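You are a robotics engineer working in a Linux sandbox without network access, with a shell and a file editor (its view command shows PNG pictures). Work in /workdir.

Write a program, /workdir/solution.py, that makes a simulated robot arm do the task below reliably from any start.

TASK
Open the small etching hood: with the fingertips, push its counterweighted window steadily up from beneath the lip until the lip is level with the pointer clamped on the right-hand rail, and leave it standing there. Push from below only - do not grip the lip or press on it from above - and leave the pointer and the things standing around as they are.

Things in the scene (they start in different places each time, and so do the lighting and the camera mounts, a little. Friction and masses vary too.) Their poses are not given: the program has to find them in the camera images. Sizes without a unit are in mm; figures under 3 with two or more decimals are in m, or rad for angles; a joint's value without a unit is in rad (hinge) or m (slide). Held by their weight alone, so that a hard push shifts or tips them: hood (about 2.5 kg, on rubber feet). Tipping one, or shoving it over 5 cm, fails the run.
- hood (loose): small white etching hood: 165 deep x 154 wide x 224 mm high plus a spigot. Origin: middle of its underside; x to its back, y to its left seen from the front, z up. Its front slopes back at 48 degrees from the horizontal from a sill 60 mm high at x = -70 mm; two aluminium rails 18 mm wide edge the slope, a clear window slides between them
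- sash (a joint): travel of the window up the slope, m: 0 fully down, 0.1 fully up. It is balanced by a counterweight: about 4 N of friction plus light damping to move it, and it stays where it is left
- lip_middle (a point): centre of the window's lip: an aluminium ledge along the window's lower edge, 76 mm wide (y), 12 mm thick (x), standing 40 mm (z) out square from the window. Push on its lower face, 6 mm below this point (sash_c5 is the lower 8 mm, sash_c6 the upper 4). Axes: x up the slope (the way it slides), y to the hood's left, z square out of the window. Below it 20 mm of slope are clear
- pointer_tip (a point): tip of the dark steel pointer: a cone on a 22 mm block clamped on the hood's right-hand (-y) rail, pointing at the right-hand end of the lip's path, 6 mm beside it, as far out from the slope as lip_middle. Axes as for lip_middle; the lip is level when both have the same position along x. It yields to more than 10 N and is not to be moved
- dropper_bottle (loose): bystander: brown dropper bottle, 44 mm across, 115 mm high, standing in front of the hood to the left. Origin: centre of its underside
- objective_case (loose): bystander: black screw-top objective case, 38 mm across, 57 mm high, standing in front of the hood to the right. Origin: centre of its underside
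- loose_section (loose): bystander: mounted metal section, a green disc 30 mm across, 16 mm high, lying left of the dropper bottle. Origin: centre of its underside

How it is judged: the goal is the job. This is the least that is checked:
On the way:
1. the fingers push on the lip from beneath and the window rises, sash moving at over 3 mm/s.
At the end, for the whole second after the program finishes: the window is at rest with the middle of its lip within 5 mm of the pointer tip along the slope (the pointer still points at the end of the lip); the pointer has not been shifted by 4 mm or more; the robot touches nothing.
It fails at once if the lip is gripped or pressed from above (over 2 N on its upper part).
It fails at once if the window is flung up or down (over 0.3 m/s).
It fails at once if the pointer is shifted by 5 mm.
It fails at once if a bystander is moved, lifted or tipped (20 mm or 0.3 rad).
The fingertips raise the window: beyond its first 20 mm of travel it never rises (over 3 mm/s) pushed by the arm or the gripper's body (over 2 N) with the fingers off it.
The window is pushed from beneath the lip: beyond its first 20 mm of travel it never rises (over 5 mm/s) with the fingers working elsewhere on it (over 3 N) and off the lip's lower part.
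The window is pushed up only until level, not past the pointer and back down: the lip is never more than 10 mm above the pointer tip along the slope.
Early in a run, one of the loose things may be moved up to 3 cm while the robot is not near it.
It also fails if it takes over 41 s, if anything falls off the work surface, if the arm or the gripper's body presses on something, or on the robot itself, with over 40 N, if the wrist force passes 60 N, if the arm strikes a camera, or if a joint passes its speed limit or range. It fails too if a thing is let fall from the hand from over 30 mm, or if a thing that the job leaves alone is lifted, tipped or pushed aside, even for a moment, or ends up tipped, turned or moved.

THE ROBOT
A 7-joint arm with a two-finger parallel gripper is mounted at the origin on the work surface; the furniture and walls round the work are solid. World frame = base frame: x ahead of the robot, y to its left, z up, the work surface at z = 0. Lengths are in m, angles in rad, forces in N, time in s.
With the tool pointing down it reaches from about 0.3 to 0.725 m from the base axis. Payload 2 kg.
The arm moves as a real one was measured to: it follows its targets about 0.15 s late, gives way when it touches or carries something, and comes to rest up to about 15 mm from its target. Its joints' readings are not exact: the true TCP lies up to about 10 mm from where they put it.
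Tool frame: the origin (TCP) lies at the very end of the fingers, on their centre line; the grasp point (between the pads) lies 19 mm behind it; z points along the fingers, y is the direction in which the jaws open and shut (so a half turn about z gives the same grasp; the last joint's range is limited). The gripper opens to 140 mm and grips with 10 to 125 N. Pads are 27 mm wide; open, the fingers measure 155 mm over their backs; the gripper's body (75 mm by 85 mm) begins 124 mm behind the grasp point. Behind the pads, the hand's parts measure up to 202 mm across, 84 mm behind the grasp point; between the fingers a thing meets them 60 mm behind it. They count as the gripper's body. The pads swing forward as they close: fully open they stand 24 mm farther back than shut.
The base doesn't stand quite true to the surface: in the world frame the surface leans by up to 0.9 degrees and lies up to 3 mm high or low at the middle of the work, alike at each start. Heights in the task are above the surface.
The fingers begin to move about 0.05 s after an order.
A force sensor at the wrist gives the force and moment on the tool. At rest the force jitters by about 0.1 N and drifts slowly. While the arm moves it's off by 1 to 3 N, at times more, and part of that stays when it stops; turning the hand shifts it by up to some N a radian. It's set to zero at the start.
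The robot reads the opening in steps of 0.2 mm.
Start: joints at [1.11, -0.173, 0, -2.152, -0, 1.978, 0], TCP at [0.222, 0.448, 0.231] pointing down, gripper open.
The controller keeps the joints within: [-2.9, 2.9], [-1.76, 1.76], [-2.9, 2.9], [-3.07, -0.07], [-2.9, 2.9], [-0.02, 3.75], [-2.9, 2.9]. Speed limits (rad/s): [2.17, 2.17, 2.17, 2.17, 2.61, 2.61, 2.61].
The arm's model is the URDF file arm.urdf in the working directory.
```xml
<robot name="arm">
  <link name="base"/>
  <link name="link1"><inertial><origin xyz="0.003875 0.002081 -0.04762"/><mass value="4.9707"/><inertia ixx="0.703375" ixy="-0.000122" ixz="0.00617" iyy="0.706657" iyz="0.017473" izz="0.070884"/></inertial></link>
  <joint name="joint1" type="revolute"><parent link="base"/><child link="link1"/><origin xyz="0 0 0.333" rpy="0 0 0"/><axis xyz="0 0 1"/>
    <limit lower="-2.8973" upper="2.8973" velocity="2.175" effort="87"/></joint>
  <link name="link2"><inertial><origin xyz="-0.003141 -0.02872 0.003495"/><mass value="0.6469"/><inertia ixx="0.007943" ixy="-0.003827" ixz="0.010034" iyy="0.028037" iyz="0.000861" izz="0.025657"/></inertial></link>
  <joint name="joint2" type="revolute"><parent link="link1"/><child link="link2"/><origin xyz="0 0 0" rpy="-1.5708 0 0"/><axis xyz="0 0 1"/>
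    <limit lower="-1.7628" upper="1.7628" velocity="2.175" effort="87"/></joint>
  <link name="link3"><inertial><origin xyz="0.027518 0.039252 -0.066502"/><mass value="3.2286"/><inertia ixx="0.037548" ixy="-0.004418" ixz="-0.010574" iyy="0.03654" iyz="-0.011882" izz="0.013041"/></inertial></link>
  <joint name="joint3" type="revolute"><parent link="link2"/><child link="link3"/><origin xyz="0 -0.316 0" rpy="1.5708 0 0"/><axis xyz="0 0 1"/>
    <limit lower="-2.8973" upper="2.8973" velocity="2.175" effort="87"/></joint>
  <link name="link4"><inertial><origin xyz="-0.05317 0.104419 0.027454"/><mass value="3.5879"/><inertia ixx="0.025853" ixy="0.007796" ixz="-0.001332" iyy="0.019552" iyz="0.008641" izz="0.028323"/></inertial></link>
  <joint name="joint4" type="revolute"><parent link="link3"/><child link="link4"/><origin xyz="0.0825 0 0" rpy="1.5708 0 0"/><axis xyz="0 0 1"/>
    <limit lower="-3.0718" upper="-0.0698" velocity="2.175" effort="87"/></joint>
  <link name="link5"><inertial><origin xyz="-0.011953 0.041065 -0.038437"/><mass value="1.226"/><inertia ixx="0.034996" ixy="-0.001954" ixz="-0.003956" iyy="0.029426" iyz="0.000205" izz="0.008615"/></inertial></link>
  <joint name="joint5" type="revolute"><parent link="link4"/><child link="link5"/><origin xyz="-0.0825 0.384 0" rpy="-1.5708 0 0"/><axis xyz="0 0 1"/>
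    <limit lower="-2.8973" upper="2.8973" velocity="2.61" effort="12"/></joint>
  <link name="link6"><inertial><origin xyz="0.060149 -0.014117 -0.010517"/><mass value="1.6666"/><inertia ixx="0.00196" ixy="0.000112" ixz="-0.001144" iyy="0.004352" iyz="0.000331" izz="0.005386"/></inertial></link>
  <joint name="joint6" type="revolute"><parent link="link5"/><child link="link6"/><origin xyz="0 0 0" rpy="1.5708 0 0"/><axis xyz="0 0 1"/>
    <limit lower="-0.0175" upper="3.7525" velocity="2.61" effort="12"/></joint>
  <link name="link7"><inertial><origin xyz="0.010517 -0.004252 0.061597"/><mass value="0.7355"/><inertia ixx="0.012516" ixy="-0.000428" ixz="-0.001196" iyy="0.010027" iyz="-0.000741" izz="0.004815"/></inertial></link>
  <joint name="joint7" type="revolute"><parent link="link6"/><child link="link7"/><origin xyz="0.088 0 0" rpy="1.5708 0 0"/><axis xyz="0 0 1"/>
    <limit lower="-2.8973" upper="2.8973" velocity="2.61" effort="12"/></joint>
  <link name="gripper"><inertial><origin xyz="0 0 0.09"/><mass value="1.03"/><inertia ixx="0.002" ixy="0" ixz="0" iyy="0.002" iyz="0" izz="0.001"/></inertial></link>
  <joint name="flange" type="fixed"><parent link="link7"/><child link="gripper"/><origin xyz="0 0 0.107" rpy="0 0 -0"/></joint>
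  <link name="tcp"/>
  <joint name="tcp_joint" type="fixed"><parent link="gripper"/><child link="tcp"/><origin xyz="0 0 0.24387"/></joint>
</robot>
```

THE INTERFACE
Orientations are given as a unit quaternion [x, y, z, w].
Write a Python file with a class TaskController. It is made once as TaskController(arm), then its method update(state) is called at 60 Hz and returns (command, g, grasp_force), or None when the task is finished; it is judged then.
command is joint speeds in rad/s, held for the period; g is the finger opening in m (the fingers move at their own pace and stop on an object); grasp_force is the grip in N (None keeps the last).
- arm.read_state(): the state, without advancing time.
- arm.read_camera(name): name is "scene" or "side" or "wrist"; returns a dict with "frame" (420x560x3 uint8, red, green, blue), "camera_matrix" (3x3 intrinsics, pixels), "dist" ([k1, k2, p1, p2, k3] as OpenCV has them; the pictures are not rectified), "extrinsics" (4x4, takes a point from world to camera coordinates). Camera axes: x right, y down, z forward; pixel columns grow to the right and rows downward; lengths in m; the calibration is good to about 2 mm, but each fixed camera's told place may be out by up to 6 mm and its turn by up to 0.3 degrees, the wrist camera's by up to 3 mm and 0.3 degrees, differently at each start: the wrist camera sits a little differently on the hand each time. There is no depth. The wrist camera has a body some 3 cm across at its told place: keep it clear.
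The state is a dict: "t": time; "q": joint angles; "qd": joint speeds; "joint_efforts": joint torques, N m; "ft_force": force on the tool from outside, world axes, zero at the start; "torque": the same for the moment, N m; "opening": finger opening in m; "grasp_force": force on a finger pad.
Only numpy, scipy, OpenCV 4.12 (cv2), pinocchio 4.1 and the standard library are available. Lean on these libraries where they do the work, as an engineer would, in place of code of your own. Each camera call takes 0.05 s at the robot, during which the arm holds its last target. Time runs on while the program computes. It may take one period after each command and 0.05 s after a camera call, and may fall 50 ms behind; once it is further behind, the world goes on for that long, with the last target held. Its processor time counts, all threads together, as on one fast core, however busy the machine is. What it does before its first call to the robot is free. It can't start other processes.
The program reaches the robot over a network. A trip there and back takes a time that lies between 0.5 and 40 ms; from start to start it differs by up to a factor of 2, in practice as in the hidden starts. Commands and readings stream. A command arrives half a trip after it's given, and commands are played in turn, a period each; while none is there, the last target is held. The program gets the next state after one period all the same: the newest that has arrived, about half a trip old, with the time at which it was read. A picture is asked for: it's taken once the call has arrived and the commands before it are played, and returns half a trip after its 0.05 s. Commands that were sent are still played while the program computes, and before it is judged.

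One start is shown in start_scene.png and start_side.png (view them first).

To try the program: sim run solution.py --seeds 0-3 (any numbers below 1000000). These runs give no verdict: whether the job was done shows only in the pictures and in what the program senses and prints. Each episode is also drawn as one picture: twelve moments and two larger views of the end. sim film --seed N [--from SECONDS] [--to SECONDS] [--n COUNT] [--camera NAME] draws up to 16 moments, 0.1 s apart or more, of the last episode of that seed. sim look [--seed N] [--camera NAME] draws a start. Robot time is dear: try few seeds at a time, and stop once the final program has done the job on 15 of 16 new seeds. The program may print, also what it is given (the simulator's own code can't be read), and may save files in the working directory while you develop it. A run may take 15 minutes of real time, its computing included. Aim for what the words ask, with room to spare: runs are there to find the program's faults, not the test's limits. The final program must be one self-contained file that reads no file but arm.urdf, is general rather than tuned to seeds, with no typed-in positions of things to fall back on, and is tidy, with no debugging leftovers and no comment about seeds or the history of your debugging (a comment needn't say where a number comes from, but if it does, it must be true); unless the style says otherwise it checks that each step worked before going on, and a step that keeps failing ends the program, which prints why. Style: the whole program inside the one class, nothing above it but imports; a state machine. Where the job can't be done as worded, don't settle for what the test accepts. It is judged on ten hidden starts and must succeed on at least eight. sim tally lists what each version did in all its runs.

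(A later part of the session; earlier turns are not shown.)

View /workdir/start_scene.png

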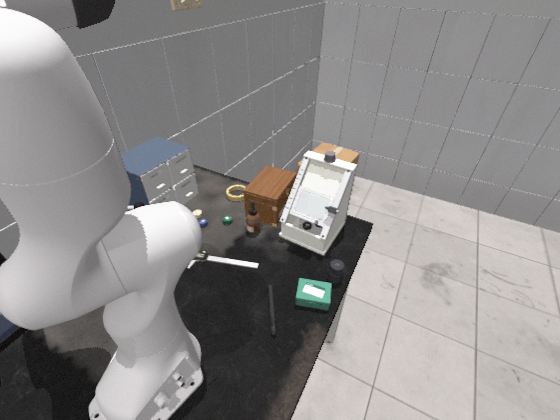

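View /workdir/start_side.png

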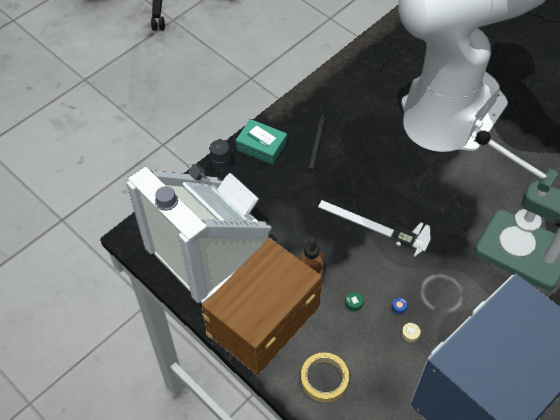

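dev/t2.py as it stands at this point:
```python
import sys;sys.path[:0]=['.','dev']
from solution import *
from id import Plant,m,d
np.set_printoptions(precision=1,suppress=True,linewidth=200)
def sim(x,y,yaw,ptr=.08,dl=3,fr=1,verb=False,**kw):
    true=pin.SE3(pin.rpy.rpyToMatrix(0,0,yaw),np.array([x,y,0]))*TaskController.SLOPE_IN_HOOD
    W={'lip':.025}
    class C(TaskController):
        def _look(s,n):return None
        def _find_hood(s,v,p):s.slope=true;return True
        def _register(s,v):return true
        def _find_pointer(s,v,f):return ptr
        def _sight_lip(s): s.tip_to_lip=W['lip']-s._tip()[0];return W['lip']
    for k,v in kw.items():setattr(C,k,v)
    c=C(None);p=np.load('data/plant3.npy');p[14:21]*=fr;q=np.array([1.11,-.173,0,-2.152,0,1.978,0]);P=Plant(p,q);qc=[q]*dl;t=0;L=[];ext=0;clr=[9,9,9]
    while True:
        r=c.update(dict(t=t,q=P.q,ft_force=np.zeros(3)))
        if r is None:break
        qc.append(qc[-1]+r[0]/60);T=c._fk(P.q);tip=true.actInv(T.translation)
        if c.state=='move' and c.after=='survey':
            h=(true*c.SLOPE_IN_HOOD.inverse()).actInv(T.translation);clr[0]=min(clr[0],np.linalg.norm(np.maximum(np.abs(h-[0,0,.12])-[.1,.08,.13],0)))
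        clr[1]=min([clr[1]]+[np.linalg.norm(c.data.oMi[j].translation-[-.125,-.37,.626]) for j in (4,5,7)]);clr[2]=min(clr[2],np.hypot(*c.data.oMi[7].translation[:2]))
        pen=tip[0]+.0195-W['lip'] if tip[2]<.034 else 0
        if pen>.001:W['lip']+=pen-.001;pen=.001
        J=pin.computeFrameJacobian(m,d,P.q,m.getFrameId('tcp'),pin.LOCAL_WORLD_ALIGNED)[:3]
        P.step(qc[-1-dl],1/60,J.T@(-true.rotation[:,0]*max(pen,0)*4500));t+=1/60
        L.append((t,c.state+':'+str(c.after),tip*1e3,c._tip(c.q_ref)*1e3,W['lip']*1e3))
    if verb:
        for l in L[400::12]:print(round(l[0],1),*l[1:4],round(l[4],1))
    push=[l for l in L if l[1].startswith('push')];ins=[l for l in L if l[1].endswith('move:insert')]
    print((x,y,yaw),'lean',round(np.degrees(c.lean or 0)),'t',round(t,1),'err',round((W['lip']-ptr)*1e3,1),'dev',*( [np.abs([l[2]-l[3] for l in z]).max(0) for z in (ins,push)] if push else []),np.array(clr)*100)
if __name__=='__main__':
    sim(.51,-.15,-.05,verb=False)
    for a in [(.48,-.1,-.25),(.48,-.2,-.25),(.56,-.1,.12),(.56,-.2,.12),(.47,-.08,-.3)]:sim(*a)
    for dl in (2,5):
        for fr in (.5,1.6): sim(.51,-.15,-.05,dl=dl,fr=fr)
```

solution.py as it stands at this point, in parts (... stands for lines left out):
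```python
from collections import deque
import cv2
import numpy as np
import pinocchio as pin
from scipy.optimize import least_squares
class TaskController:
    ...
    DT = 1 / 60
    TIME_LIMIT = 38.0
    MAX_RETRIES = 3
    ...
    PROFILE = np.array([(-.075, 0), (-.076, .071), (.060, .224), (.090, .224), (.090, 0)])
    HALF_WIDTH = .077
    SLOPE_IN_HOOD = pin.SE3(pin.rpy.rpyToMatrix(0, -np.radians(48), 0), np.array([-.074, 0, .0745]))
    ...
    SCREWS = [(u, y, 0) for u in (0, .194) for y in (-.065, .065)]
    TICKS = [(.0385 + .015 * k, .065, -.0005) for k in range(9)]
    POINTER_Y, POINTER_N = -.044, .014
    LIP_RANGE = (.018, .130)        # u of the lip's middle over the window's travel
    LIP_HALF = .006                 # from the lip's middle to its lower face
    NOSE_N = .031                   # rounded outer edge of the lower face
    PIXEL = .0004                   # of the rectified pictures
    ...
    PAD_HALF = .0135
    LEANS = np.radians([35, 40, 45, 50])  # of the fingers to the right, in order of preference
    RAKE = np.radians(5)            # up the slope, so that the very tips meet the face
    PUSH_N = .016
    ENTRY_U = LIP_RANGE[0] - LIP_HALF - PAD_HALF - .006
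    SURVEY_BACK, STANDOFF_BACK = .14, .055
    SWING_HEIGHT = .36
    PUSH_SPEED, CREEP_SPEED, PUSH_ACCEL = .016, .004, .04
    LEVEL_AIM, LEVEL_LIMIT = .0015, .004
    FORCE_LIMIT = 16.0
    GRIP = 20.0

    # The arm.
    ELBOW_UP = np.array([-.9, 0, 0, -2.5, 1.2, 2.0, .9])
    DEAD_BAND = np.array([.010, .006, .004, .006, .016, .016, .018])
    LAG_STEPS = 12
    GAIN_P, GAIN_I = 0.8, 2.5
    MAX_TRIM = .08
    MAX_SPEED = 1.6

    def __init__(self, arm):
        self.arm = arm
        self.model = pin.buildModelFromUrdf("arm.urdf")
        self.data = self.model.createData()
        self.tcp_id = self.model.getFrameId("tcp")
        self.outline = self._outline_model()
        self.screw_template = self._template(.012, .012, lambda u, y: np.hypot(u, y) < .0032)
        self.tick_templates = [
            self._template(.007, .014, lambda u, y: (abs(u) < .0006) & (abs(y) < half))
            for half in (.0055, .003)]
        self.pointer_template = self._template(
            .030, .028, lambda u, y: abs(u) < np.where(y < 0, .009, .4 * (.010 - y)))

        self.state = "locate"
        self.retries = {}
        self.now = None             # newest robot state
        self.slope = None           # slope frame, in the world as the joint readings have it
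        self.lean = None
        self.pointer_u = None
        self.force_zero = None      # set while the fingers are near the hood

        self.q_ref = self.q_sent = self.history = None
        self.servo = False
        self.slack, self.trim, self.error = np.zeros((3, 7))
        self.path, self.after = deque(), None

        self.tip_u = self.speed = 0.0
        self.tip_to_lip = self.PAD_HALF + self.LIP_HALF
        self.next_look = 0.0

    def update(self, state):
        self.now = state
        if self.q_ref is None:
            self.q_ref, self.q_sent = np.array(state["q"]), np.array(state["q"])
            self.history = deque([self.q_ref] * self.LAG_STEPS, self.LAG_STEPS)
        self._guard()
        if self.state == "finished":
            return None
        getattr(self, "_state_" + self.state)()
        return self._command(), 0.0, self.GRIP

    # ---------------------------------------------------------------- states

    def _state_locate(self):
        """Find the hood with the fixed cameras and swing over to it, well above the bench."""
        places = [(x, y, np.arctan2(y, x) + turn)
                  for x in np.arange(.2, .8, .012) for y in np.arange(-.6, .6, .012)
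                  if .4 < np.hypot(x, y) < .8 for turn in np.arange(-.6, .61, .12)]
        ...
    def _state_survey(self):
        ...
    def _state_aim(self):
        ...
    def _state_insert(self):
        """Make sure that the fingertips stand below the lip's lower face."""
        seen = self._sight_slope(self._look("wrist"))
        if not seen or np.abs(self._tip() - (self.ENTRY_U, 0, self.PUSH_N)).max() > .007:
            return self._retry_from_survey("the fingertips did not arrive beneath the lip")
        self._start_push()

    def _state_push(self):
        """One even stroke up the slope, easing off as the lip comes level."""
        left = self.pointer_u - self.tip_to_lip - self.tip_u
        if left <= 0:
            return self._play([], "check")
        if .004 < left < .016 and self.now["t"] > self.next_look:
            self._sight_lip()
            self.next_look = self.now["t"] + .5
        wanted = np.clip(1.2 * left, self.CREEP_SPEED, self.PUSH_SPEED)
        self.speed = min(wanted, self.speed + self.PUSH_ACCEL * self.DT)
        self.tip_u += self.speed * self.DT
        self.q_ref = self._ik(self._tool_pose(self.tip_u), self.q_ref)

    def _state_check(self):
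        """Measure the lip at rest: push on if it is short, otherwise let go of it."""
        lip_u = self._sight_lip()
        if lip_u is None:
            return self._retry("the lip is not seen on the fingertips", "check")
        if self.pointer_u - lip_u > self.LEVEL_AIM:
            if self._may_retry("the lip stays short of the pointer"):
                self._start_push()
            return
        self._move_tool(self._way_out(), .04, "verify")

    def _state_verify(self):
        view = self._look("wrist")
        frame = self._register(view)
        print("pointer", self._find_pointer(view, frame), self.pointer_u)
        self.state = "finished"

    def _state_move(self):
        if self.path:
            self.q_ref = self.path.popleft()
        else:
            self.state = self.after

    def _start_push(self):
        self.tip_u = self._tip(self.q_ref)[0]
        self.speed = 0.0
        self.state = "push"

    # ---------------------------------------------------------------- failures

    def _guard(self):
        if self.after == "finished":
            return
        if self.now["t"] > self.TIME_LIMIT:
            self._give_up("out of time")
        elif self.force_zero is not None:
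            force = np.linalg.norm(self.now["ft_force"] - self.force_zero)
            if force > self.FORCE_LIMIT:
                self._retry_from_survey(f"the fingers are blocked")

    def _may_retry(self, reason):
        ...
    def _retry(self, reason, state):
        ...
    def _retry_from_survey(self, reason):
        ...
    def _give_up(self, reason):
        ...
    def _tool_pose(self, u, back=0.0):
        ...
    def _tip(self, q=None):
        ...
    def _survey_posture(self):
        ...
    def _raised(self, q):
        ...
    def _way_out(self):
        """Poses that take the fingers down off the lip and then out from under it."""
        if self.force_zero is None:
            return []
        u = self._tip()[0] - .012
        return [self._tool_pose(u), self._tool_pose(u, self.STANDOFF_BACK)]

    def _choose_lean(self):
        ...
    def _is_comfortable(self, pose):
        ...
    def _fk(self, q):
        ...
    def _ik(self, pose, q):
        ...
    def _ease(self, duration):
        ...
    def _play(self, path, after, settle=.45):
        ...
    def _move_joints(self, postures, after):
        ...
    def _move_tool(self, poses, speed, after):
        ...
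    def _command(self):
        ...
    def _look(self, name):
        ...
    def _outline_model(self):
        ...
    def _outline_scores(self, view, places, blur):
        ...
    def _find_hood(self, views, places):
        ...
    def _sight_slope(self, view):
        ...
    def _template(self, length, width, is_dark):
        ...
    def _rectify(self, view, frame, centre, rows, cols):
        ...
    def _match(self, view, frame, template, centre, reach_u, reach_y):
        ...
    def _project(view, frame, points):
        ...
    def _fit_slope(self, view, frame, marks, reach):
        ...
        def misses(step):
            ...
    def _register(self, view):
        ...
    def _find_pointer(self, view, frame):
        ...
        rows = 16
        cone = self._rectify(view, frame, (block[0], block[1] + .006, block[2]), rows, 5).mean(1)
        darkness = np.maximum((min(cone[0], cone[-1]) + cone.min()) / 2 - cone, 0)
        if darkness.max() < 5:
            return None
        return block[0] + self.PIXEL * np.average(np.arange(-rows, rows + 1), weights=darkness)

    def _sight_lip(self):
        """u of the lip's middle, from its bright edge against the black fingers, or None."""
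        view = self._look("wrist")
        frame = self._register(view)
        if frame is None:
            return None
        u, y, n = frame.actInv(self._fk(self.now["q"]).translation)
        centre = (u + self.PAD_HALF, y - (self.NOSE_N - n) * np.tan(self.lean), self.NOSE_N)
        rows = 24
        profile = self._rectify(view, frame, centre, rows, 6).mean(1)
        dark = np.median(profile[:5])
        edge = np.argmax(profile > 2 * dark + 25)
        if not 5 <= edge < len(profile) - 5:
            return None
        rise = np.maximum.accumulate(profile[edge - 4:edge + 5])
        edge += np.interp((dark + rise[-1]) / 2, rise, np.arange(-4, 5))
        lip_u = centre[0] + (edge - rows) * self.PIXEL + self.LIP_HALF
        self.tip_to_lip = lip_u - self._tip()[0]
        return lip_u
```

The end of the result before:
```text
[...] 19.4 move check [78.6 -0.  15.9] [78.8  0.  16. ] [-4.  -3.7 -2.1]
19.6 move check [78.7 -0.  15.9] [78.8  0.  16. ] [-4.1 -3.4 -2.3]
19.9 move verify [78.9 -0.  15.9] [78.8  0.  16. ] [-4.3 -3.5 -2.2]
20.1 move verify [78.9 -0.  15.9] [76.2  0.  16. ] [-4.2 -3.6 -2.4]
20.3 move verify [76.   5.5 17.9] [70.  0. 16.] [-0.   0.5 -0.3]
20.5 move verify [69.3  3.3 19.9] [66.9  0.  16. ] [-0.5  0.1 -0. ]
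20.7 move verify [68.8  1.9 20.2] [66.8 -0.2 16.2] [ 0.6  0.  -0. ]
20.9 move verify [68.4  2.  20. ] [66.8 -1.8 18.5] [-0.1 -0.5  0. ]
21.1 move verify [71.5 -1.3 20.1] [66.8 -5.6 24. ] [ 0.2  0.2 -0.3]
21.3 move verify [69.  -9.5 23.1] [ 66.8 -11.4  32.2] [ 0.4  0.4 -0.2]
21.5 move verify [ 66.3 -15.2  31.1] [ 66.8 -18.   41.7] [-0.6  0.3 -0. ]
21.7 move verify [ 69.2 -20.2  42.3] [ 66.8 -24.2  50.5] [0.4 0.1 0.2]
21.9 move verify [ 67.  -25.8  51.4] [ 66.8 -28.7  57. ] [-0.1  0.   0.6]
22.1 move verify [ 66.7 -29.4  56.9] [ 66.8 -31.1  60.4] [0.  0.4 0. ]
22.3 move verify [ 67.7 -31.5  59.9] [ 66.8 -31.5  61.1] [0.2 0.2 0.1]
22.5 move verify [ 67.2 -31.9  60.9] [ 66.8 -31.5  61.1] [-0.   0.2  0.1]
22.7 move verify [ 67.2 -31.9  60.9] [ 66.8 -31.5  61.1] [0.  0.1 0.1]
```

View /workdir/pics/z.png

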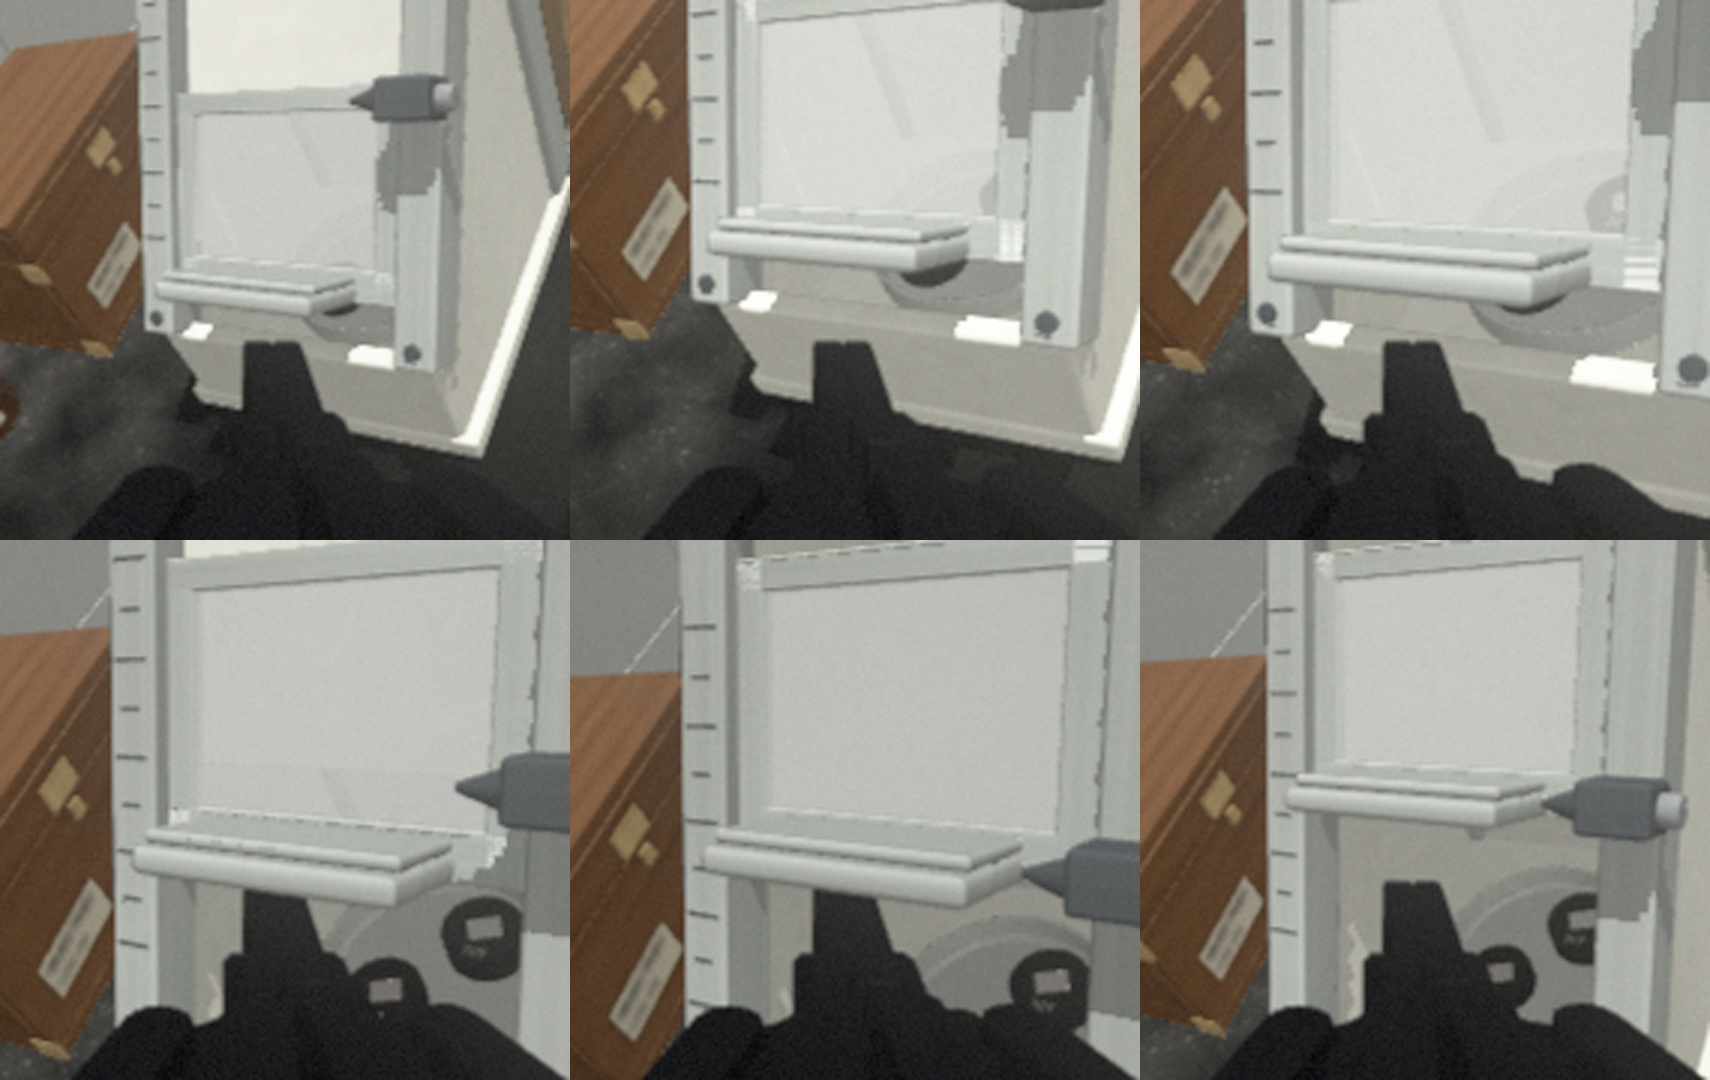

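```bash
cd /workdir; python3 -c "import matplotlib; print('mpl')"; cat > dev/e.py <<'E'
import sys,pickle;sys.path.insert(0,'.')
from solution import *
np.set_printoptions(precision=0,suppress=True,linewidth=250)
class A:
    def read_camera(s,n): return s.d
a=A();c=TaskController(a)
sh,log=pickle.load(open('data/run_000.pkl','rb'))
P=[l for l in log if l['state']=='push'];t=np.array([l['st']['t'] for l in P]);u=np.array([l['tip'][0] for l in P])
print((u[4::4]-u[:-4:4])/(t[4::4]-t[:-4:4])*1e3)
print(np.array([l['st']['qd'] for l in P[100:180:4]])*1e3)
for s in sh:
    if s['name']!='wrist':continue
    a.d=s['shot'];c.slope=pin.SE3(s['slope']);v=c._look('');f=c._register(v)
    u0=.023 if s['state'] in('survey','aim','insert') else .097
    if s['state']=='push':continue
    p=np.median(c._rectify(v,f,(u0,0,c.NOSE_N),25,75),axis=1);print(s['state'],c.good,p)
    # fingertip's upper edge
    g=v[0][205:245,294:308].mean(1);print('    finger col',g[10:28])
    if s['state']=='check':
        H=v[1]@f.homogeneous
        for n in (.015,.017,.019):
            for row in (223.5,):
                x=np.linalg.solve(H[:,[0,1]+[3]]+np.c_[np.zeros((3,2)),H[:,2]*n],[300,row,1]);print('finger top u,y',(x[:2]/x[2]*1e4))
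E
python3 dev/e.py
```

```text
[ 0.  1.  3.  5. 10. 16. 20. 20. 17. 11.  8.  9. 13. 18. 20. 20. 17.  7. -1.  0.  1.  5. 12. 23. 29. 29. 23. 14.  8.  6. 10. 17. 23. 27. 23. 17. 13.  9.  9. 11. 15. 21. 24. 23. 20. 15. 13. 13. 16. 19. 20. 21. 19. 17. 13. 13. 14. 16. 18. 18. 18. 18.
 17. 15. 15. 15. 16. 17. 17. 17. 12.  8.  7. 11. 17. 22. 22. 13.  4.  0.  2.  7. 14. 17. 11.  3.  0.  0.  1.  3.  7.  9.  9.  7.  3.  1.  0.  2.  4.  7.  7.  7.]
[[ 41. -43.   0.  22.   1.   0.  65.]
 [ 36. -40.   0.  17.   1.   1.  59.]
 [ 26. -26.  -1.  13.  -4.  -6.  44.]
 [ 13. -16.  -1.   2.   5.   2.  25.]
 [  7.  -9.   0.  -1.  10.   1.  13.]
 [  8.  -9.  -0.   0.   9.   1.  14.]
 [ 15. -17.   0.   4.  10.   1.  23.]
 [ 25. -27.  -0.  10.   9.   0.  39.]
 [ 34. -34.   1.  17.   8.   1.  52.]
 [ 35. -37.   0.  15.   2.  -1.  55.]
 [ 31. -39.   1.   2.   2.  -1.  45.]
 [ 24. -32.  -1.  -0.  -2.  -1.  37.]
 [ 16. -21.  -1.  -0.   1.   1.  27.]
 [ 11. -14.  -0.   0.   8.  -0.  21.]
 [ 11. -11.  -1.   4.   9.  -1.  20.]
 [ 17. -14.  -0.  12.   2.  -0.  29.]
 [ 23. -21.   0.  16.   1.  -1.  40.]
 [ 25. -25.   3.  21.   4.  -3.  48.]
 [ 24. -26.   5.  20.   7.  -3.  49.]
 [ 20. -23.   4.  15.   9.  -3.  43.]]
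survey (12, 3) [155. 155. 153. 151. 148. 143. 139. 137. 138. 145. 153. 161. 169. 174. 178. 182. 185. 189. 194. 198. 203. 207. 210. 210. 206. 199. 187. 175. 165. 158. 158. 164. 175. 188. 197. 204. 207. 205. 201. 194. 189. 186. 186. 187. 187. 187. 187. 187. 186.
 186. 187.]
    finger col [151. 157. 157. 158. 157. 154. 150. 153. 122.  73.  50.  47.  47.  46.  47.  45.  45.  44.]
aim (12, 3) [166. 166. 165. 165. 165. 163. 159. 153. 145. 139. 142. 151. 163. 173. 182. 188. 191. 195. 198. 203. 207. 212. 217. 221. 223. 224. 221. 211. 194. 174. 161. 158. 167. 184. 199. 211. 219. 222. 222. 214. 206. 201. 200. 201. 201. 201. 202. 204. 208.
 212. 216.]
    finger col [168. 171. 167. 160. 158. 157. 156. 157. 124.  75.  53.  50.  50.  49.  50.  47.  47.  47.]
insert (11, 2) [164. 164. 164. 164. 164. 163. 161. 156. 147. 136. 135. 144. 157. 169. 179. 185. 188. 191. 195. 199. 204. 209. 213. 218. 222. 224. 223. 217. 202. 183. 163. 153. 157. 174. 190. 204. 215. 221. 222. 217. 205. 198. 198. 198. 198. 199. 199. 199. 201.
 205. 211.]
    finger col [168. 167. 167. 168. 166. 160. 160. 163. 127.  75.  53.  52.  53.  51.  52.  51.  50.  49.]
check (10, 2) [129. 128. 128. 128. 128. 128. 127. 125. 122. 119. 117. 122. 133. 145. 154. 160. 163. 166. 169. 173. 177. 181. 186. 190. 195. 199. 200. 195. 186. 174. 161. 146. 138. 136. 150. 164. 177. 188. 195. 197. 194. 182. 174. 173. 173. 173. 172. 172. 172.
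 173. 173.]
    finger col [138. 159. 182. 197. 197. 188. 181. 173. 167. 160. 148. 125.  91.  60.  45.  46.  46.  44.]
finger top u,y [895.  48.]
finger top u,y [900.  36.]
finger top u,y [905.  24.]
verify (11, 2) [148. 148. 148. 148. 148. 148. 146. 143. 137. 129. 125. 127. 135. 146. 156. 164. 169. 172. 175. 179. 183. 187. 192. 196. 201. 204. 206. 203. 192. 175. 158. 146. 142. 150. 166. 179. 191. 199. 202. 201. 194. 186. 181. 180. 180. 180. 180. 181. 183.
 186. 189.]
    finger col [149. 148. 148. 148. 148. 148. 148. 149. 117.  69.  47.  46.  46.  45.  45.  44.  45.  44.]
finished (11, 2) [148. 148. 148. 148. 148. 148. 145. 142. 136. 128. 124. 128. 137. 148. 157. 164. 169. 173. 176. 180. 184. 188. 192. 197. 202. 205. 206. 201. 190. 173. 155. 145. 141. 153. 168. 181. 192. 200. 203. 201. 193. 185. 180. 180. 180. 180. 180. 180. 182.
 186. 190.]
    finger col [149. 149. 148. 148. 148. 148. 148. 149. 117.  70.  48.  46.  46.  46.  44.  44.  44.  43.]
Traceback (most recent call last):
  File "<string>", line 1, in <module>
    import matplotlib; print('mpl')
    ^^^^^^^^^^^^^^^^^
ModuleNotFoundError: No module named 'matplotlib'
```

```bash
cd /workdir; python3 - <<'E'
t=open('dev/t2.py').read()
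t=t.replace("    print((x,y,yaw)","    v=np.diff([l[4] for l in push])*60;k=np.argmax(v>1);w=v[k+30:k+150];tr=[l for l in L if l[1]=='move:verify'][45:]\n    print(kw,dl,fr,'rip %.1f peak %.0f'%(w.std(),v.max()),'arrive',ins[-1][2]-ins[-1][3],'out %.1f'%max(l[2][0]+19.5-l[4] for l in tr),end=' ')\n    print((x,y,yaw)")
t=t[:t.index("if __name__")]+'''if __name__=='__main__':
    for P,I in((.8,2.5),(.4,2),(.2,1.5),(0,1.5),(.3,1.2),(0,2.2)):
        for dl,fr in ((3,1),(6,1),(6,1.5),(5,.6)): sim(.53,-.16,.04,ptr=.095,dl=dl,fr=fr,GAIN_P=P,GAIN_I=I)
'''
open('dev/t2.py','w').write(t)
E
python3 dev/t2.py | grep -v ^pointer | sed 's/(0.53.*lean 35//'
```

```text
{'GAIN_P': 0.8, 'GAIN_I': 2.5} 3 1 rip 2.1 peak 27 arrive [-0.2 -0.8 -0.7] out -7.8  t 21.4 err 1.0 dev [0.6 4.8 9.6] [6.  4.  1.6] [ 6.2 25.  43. ]
{'GAIN_P': 0.8, 'GAIN_I': 2.5} 6 1 rip 3.5 peak 29 arrive [-0.4 -0.5 -1.3] out -6.8  t 21.4 err 1.2 dev [ 1.2  6.  12. ] [6.2 5.1 1.7] [ 6.2 25.  43. ]
{'GAIN_P': 0.8, 'GAIN_I': 2.5} 6 1.5 rip 3.3 peak 28 arrive [-0.5 -0.6 -1.6] out -7.3  t 21.4 err 1.7 dev [ 1.3  6.9 12.7] [6.6 5.1 2.8] [ 6.4 25.1 43. ]
{'GAIN_P': 0.8, 'GAIN_I': 2.5} 5 0.6 rip 3.0 peak 28 arrive [-0.  -0.5 -0.8] out -7.1  t 21.4 err 0.8 dev [ 1.1  5.2 10. ] [6.1 4.1 0.9] [ 6. 25. 43.]
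{'GAIN_P': 0.4, 'GAIN_I': 2} 3 1 rip 0.9 peak 24 arrive [-0.3 -1.1 -0.7] out -7.4  t 21.4 err 1.3 dev [0.4 4.1 9.9] [6.5 4.6 2. ] [ 6.2 25.  43. ]
{'GAIN_P': 0.4, 'GAIN_I': 2} 6 1 rip 1.3 peak 24 arrive [-0.4 -0.7 -1.4] out -7.0  t 21.4 err 1.6 dev [ 1.1  6.1 13.1] [6.8 5.4 2.2] [ 6.2 25.  43. ]
{'GAIN_P': 0.4, 'GAIN_I': 2} 6 1.5 rip 1.9 peak 25 arrive [-0.6 -0.8 -1.8] out -7.2  t 21.4 err 1.9 dev [ 1.1  7.1 13.9] [7.1 5.3 3.3] [ 6.4 25.1 42.9]
{'GAIN_P': 0.4, 'GAIN_I': 2} 5 0.6 rip 1.6 peak 24 arrive [-0.2 -0.7 -0.8] out -6.0  t 21.4 err 0.9 dev [ 0.6  4.7 10.7] [6.6 4.8 1.1] [ 6. 25. 43.]
{'GAIN_P': 0.2, 'GAIN_I': 1.5} 3 1 rip 0.8 peak 21 arrive [-0.4 -1.2 -0.6] out -6.3  t 21.4 err 1.6 dev [ 0.5  4.  10. ] [6.6 5.  2.3] [ 6.2 25.  43. ]
{'GAIN_P': 0.2, 'GAIN_I': 1.5} 6 1 rip 1.0 peak 22 arrive [-0.4 -0.6 -1.5] out -6.3  t 21.4 err 1.8 dev [ 1.2  6.4 13. ] [7.  5.6 2.5] [ 6.2 25.  43. ]
{'GAIN_P': 0.2, 'GAIN_I': 1.5} 6 1.5 rip 1.6 peak 23 arrive [-0.6 -0.7 -1.9] out -6.3  t 21.4 err 0.5 dev [ 1.2  7.3 13.7] [7.2 5.3 3.7] [ 6.4 25.1 42.9]
{'GAIN_P': 0.2, 'GAIN_I': 1.5} 5 0.6 rip 1.1 peak 21 arrive [-0.3 -0.7 -0.9] out -5.6  t 21.4 err 1.1 dev [ 0.8  4.6 11.1] [6.9 5.3 1.3] [ 6. 25. 43.]
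{'GAIN_P': 0, 'GAIN_I': 1.5} 3 1 rip 1.0 peak 21 arrive [-0.5 -1.5 -0.7] out -6.1  t 21.4 err 1.9 dev [ 0.6  4.  10.3] [7.1 5.4 2.7] [ 6.2 25.  43. ]
{'GAIN_P': 0, 'GAIN_I': 1.5} 6 1 rip 1.4 peak 21 arrive [-0.6 -0.8 -2. ] out -6.6  t 21.4 err 2.2 dev [ 1.8  7.1 13.8] [7.5 6.  2.7] [ 6.2 25.  43. ]
{'GAIN_P': 0, 'GAIN_I': 1.5} 6 1.5 rip 1.6 peak 22 arrive [-0.8 -0.9 -2.4] out -6.4  t 21.4 err 0.6 dev [ 1.7  8.  14.5] [7.2 5.7 3.9] [ 6.4 25.1 43. ]
{'GAIN_P': 0, 'GAIN_I': 1.5} 5 0.6 rip 0.8 peak 21 arrive [-0.3 -0.9 -1.1] out -5.3  t 21.4 err 1.2 dev [ 1.1  4.9 11.7] [7.8 5.7 1.5] [ 6. 25. 43.]
{'GAIN_P': 0.3, 'GAIN_I': 1.2} 3 1 rip 0.7 peak 21 arrive [-0.4 -1.  -0.5] out -5.5  t 21.4 err 1.3 dev [0.5 4.1 9.7] [6.2 4.9 2.3] [ 6.2 25.  43. ]
{'GAIN_P': 0.3, 'GAIN_I': 1.2} 6 1 rip 0.9 peak 22 arrive [-0.5 -0.5 -1.3] out -5.3  t 21.4 err 1.5 dev [ 0.8  5.9 12.1] [6.7 5.3 2.6] [ 6.2 25.  43. ]
{'GAIN_P': 0.3, 'GAIN_I': 1.2} 6 1.5 rip 1.3 peak 23 arrive [-0.7 -0.5 -1.7] out -6.0  t 21.4 err 0.5 dev [ 0.8  6.6 12.8] [7.2 5.  3.9] [ 6.4 25.1 42.9]
{'GAIN_P': 0.3, 'GAIN_I': 1.2} 5 0.6 rip 1.1 peak 21 arrive [-0.3 -0.6 -0.7] out -5.6  t 21.4 err 1.1 dev [ 0.7  4.9 10.5] [6.2 5.1 1.2] [ 6. 25. 43.]
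{'GAIN_P': 0, 'GAIN_I': 2.2} 3 1 rip 1.4 peak 24 arrive [-0.3 -1.6 -0.9] out -8.0  t 21.4 err 1.4 dev [ 0.7  3.6 10.9] [7.6 5.2 2.4] [ 6.2 25.  43. ]
{'GAIN_P': 0, 'GAIN_I': 2.2} 6 1 rip 3.1 peak 28 arrive [-0.8 -1.5 -2.8] out -8.4  t 21.4 err 1.2 dev [ 3.1  7.6 15.8] [8.9 6.6 2.8] [ 6.2 25.  43. ]
{'GAIN_P': 0, 'GAIN_I': 2.2} 6 1.5 rip 3.9 peak 28 arrive [-1.1 -1.9 -3.4] out -8.0  t 21.4 err 2.0 dev [ 2.5  8.6 16.5] [8.2 6.5 3.7] [ 6.4 25.1 43. ]
{'GAIN_P': 0, 'GAIN_I': 2.2} 5 0.6 rip 2.1 peak 27 arrive [-0.3 -1.3 -1.4] out -4.7  t 21.4 err 0.7 dev [ 1.3  4.4 12.9] [8.8 5.3 1.5] [ 6. 25. 43.]
```

```bash
cd /workdir; python3 - <<'E'
s=open('solution.py').read()
def rep(a,b):
    global s
    assert s.count(a)==1,a
    s=s.replace(a,b)
def between(a,b,new):
    global s
    i=s.index(a);j=s.index(b,i);s=s[:i]+new+s[j:]
rep("GAIN_P, GAIN_I = 0.8, 2.5","GAIN_P, GAIN_I = .3, 1.5")
between("    def _state_push","    def _state_move",'''    def _state_push(self):
        """One even stroke up the slope, easing off as the lip comes level."""
        coasting_to = self._tip()[0] + self.speed * self.LAG_STEPS * self.DT
        left = self.pointer_u - self.STOP_SHORT - self.tip_to_lip - max(self.tip_u, coasting_to)
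        if left <= 0:
            return self._play([], "check")
        if left < .013 and self.now["t"] > self.next_look:
            self.next_look = self.now["t"] + .5 if self._sight_lip() is None else np.inf
        wanted = np.clip(1.2 * left, self.CREEP_SPEED, self.PUSH_SPEED)
        self.speed = min(wanted, self.speed + self.PUSH_ACCEL * self.DT)
        self.tip_u += self.speed * self.DT
        self.q_ref = self._ik(self._tool_pose(self.tip_u), self.q_ref)

    def _state_check(self):
        """Measure the lip at rest: push on if it is short, otherwise let go of it."""
        self.lip_u = self._sight_lip()
        if self.lip_u is None:
            self._retry("the lip is not seen on the fingertips", "check")
        elif self.pointer_u - self.lip_u <= self.LEVEL_AIM:
            self._move_tool(self._way_out(), .04, "verify")
        elif self._may_retry("the lip is short of the pointer"):
            self.speed, self.state = 0.0, "push"

    def _state_verify(self):
        """With the fingers clear, see that the lip stands level and the pointer is unmoved."""
        self.force_zero = None
        view = self._look("wrist")
        frame = self._register(view)
        if frame is None:
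            return self._retry("the rails' marks are not seen after the push", "verify")
        lip_u, pointer_u = self._find_lip(view, frame, self.lip_u), self._find_pointer(view, frame)
        if lip_u is None or pointer_u is None:
            return self._retry("the lip or the pointer is not seen after the push", "verify")
        gap = lip_u - pointer_u
        if abs(pointer_u - self.pointer_u) > .003:
            self._give_up("the pointer has shifted")
        elif gap > self.LEVEL_LIMIT:
            self._give_up("the lip is above the pointer and may not be pressed down")
        elif gap < -self.LEVEL_LIMIT:
            self._retry_from_survey("the lip did not stay level")
        else:
            print(f"Done: the lip stands {1000 * gap:+.1f} mm from the pointer along the slope")
            self.state = "finished"

''')
between("    def _start_push","    # ------------------------------------------------","")
rep('''        self._start_push()

    def _state_push''','''        # Until the camera has measured it, tip_to_lip errs on the side of stopping short.
        self.tip_to_lip = self.PAD_HALF + self.LIP_HALF + .004
        self.tip_u = self._tip(self.q_ref)[0]
        self.speed = self.next_look = 0.0
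        self.state = "push"

    def _state_push''')
rep('''        self.tip_u = self.speed = 0.0
        self.tip_to_lip = self.PAD_HALF + self.LIP_HALF
        self.next_look = 0.0
''','''        self.tip_u = self.speed = 0.0  # of the stroke
        self.tip_to_lip = None      # along u, while the fingertips bear on the lip
        self.next_look = 0.0
''')
rep("        self.pointer_u = None\n","        self.pointer_u = self.lip_u = None\n")
rep("    LEVEL_AIM, LEVEL_LIMIT = .0015, .004","    STOP_SHORT, LEVEL_AIM, LEVEL_LIMIT = .0005, .002, .004")
rep('f"the fingers are blocked"','"the fingers are blocked"')
between("        u = self._tip()[0] - .012","    # ------------------------------------------------",'''        below = self._tip() - (.012, 0, 0)
        out = self._tool_pose(below[0], self.STANDOFF_BACK)
        return [pin.SE3(out.rotation, self.slope.act(below)), out]

    def _choose_lean(self):
        """Take the least lean that keeps the joints well inside their ranges, else the best."""
        rooms = []
        for self.lean in self.LEANS:
            poses = [self._tool_pose(u, back) for u in (self.ENTRY_U, self.LIP_RANGE[1])
                     for back in (0, self.STANDOFF_BACK)]
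            poses.append(self._tool_pose(self.LIP_RANGE[0], self.SURVEY_BACK))
            rooms.append(min(.2, *map(self._joint_room, poses)))
        self.lean = self.LEANS[np.argmax(rooms)]
        return max(rooms) > .08

    def _joint_room(self, pose):
        """The least distance of a joint from its limits at the pose; 0 if it is out of reach."""
        q = self._ik(pose, self.ELBOW_UP)
        room = np.minimum(q - self.model.lowerPositionLimit, self.model.upperPositionLimit - q)
        return room.min() if self._fk(q).isApprox(pose, 1e-3) else 0.0

''')
rep('''        self.tip_to_lip = lip_u - self._tip()[0]
''','''        if abs(lip_u - centre[0] - self.LIP_HALF) > .007:
            return None
        self.tip_to_lip = lip_u - self._tip()[0]
''')
rep('''    def _sight_lip(self):''','''    def _find_lip(self, view, frame, near):
        """u of the lip's middle within 6 mm of near, from the groove along its edge, or None."""
        rows, side = 21, 6
        profile = np.median(self._rectify(view, frame, (near + self.GROOVE_U, 0, self.NOSE_N), rows, 75), 1)
        depth = np.minimum(profile[:-2 * side], profile[2 * side:]) - profile[side:-side]
        self.depth = depth.max()
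        if depth.max() < 6:
            return None
        return near + (np.argmax(depth) + side - rows) * self.PIXEL

    def _sight_lip(self):''')
rep("    PIXEL = ","    GROOVE_U = .0026                # from the lip's middle to the groove in its outer edge\n    PIXEL = ")
open('solution.py','w').write(s)
t=open('dev/t2.py').read()
t=t.replace("        def _sight_lip","        def _find_lip(s,*a):return W['lip']\n        def _sight_lip")
t=t[:t.index("if __name__")]+'''if __name__=='__main__':
    for dl,fr in ((3,1),(6,1),(6,1.5),(5,.6)):
        for p in (.045,.095,.125): sim(.53,-.16,.04,ptr=p,dl=dl,fr=fr)
    for a in [(.465,-.1,-.25),(.465,-.21,-.25),(.57,-.1,.12),(.57,-.21,.12),(.47,-.08,-.3)]:sim(*a)
'''
open('dev/t2.py','w').write(t)
E
python3 dev/t2.py | grep -v ^Done; cat solution.py dev/wrap.py > dev/logged.py; sim run dev/logged.py --seeds 2-5
```

```text
15.3 s: the lip is short of the pointer; trying again
{} 3 1 rip 8.5 peak 93 arrive [-0.4 -1.1 -0.6] out -6.6 (0.53, -0.16, 0.04) lean 35 t 19.1 err -0.4 dev [0.5 4.  9.9] [6.1 4.8 2.1] [ 6.2 25.  43. ]
{} 3 1 rip 0.8 peak 22 arrive [-0.4 -1.1 -0.6] out -6.2 (0.53, -0.16, 0.04) lean 35 t 21.2 err 0.3 dev [0.5 4.  9.9] [6.4 4.8 2.1] [ 6.2 25.  43. ]
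{} 3 1 rip 0.8 peak 22 arrive [-0.4 -1.1 -0.6] out -7.1 (0.53, -0.16, 0.04) lean 35 t 23.2 err 0.1 dev [0.5 4.  9.9] [6.4 4.8 2.1] [ 6.2 25.  43. ]
{} 6 1 rip 2.2 peak 20 arrive [-0.4 -0.6 -1.4] out -6.4 (0.53, -0.16, 0.04) lean 35 t 18.2 err -1.7 dev [ 1.   6.1 12.6] [6.4 5.4 2.4] [ 6.2 25.  43. ]
{} 6 1 rip 1.1 peak 23 arrive [-0.4 -0.6 -1.4] out -6.0 (0.53, -0.16, 0.04) lean 35 t 21.2 err 0.4 dev [ 1.   6.1 12.6] [6.8 5.4 2.4] [ 6.2 25.  43. ]
{} 6 1 rip 1.1 peak 23 arrive [-0.4 -0.6 -1.4] out -6.9 (0.53, -0.16, 0.04) lean 35 t 23.2 err 0.1 dev [ 1.   6.1 12.6] [6.8 5.4 2.4] [ 6.2 25.  43. ]
{} 6 1.5 rip 3.5 peak 20 arrive [-0.6 -0.7 -1.8] out -8.5 (0.53, -0.16, 0.04) lean 35 t 18.2 err -1.2 dev [ 1.   7.  13.4] [6.7 5.1 3.7] [ 6.4 25.1 42.9]
{} 6 1.5 rip 1.5 peak 23 arrive [-0.6 -0.7 -1.8] out -6.0 (0.53, -0.16, 0.04) lean 35 t 21.4 err 0.3 dev [ 1.   7.  13.4] [7.2 5.1 3.7] [ 6.4 25.1 42.9]
{} 6 1.5 rip 1.5 peak 23 arrive [-0.6 -0.7 -1.8] out -6.7 (0.53, -0.16, 0.04) lean 35 t 23.0 err 0.6 dev [ 1.   7.  13.4] [7.2 5.1 3.7] [ 6.4 25.1 42.9]
15.3 s: the lip is short of the pointer; trying again
{} 5 0.6 rip 9.1 peak 100 arrive [-0.3 -0.6 -0.8] out -4.2 (0.53, -0.16, 0.04) lean 35 t 19.1 err -0.2 dev [ 0.7  4.7 10.7] [6.3 5.1 1.2] [ 6. 25. 43.]
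{} 5 0.6 rip 1.3 peak 22 arrive [-0.3 -0.6 -0.8] out -5.7 (0.53, -0.16, 0.04) lean 35 t 21.4 err 0.1 dev [ 0.7  4.7 10.7] [6.5 5.1 1.2] [ 6. 25. 43.]
{} 5 0.6 rip 1.3 peak 22 arrive [-0.3 -0.6 -0.8] out -6.5 (0.53, -0.16, 0.04) lean 35 t 23.2 err 0.0 dev [ 0.7  4.7 10.7] [6.5 5.1 1.2] [ 6. 25. 43.]
{} 3 1 rip 1.7 peak 20 arrive [-0.8 -0.7 -1.1] out -5.7 (0.465, -0.1, -0.25) lean 50 t 20.7 err 0.3 dev [1.3 6.7 8.9] [6.3 2.5 3.3] [ 5.1 18.2 31.7]
{} 3 1 rip 1.2 peak 24 arrive [-0.2 -1.4 -0.5] out -5.5 (0.465, -0.21, -0.25) lean 35 t 21.0 err -0.5 dev [ 1.2  4.3 10.5] [8.5 5.3 3.8] [ 6.1 15.1 33.9]
{} 3 1 rip 0.6 peak 23 arrive [-0.4 -1.1 -0.6] out -5.1 (0.57, -0.1, 0.12) lean 35 t 20.3 err -0.4 dev [0.5 4.  9.9] [6.7 5.8 2.2] [ 6.2 30.8 43.3]
{} 3 1 rip 0.7 peak 21 arrive [-0.1 -1.2 -0.4] out -4.1 (0.57, -0.21, 0.12) lean 35 t 20.3 err 0.4 dev [0.6 4.1 9.5] [6.2 4.4 1.6] [ 6.1 28.  49.6]
{} 3 1 rip 2.3 peak 24 arrive [-0.5 -1.1 -0.9] out -6.7 (0.47, -0.08, -0.3) lean 50 t 20.9 err -0.1 dev [1.8 7.  9.1] [6.4 3.5 4. ] [ 5.2 19.2 28.2]
seed 2: ran (24.48 s, 0.7 s of it while the program computed)
  peaks (forces smoothed over 0.04 s; joint_speed as a share of its limit): {'wrist_N': 6.16, 'joint_speed': 0.55}
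  printed:
      t 15.3 push lip 47.5 ptr 70.5 tip_to_lip 18.2
      t 18.0 check lip 69.9 ptr 70.5 tip_to_lip 18.0
    20.9 s: the lip or the pointer is not seen after the push; trying again
    21.5 s: the lip or the pointer is not seen after the push; trying again
    22.0 s: the lip or the pointer is not seen after the push; trying again
    Giving up: the lip or the pointer is not seen after the push
      hood [ 0.502 -0.14   0.004] [-0.014 -0.002 -0.155] lean 35
seed 3: ran (23.41 s, 0.72 s of it while the program computed)
  peaks (forces smoothed over 0.04 s; joint_speed as a share of its limit): {'wrist_N': 6.34, 'joint_speed': 0.55}
  printed:
      t 14.1 push lip 27.4 ptr 50.2 tip_to_lip 19.1
      t 16.8 check lip 48.9 ptr 50.2 tip_to_lip 19.0
    19.9 s: the lip or the pointer is not seen after the push; trying again
    20.4 s: the lip or the pointer is not seen after the push; trying again
    20.9 s: the lip or the pointer is not seen after the push; trying again
    Giving up: the lip or the pointer is not seen after the push
      hood [ 0.521 -0.178  0.005] [ 0.002 -0.006 -0.055] lean 35
seed 4: ran (23.86 s, 0.72 s of it while the program computed)
  peaks (forces smoothed over 0.04 s; joint_speed as a share of its limit): {'wrist_N': 6.46, 'joint_speed': 0.55}
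  printed:
      t 16.8 push lip 73.5 ptr 93.4 tip_to_lip 20.8
      t 19.4 check lip 93.0 ptr 93.4 tip_to_lip 20.9
    Done: the lip stands -1.0 mm from the pointer along the slope
      hood [ 0.504 -0.138  0.005] [-0.011 -0.003  0.035] lean 35
seed 5: ran (23.78 s, 0.78 s of it while the program computed)
  peaks (forces smoothed over 0.04 s; joint_speed as a share of its limit): {'wrist_N': 5.89, 'joint_speed': 0.55}
  printed:
      t 16.4 push lip 65.0 ptr 82.3 tip_to_lip 23.5
      t 18.8 check lip 81.8 ptr 82.3 tip_to_lip 23.9
    Giving up: the pointer has shifted
      hood [ 0.51  -0.185  0.008] [-0.031  0.005 -0.101] lean 35
seed 2 drawn, picture: /workdir/pics/film_14_2.png
seed 3 drawn, picture: /workdir/pics/film_14_3.png
seed 4 drawn, picture: /workdir/pics/film_14_4.png
seed 5 drawn, picture: /workdir/pics/film_14_5.png
4 run
```

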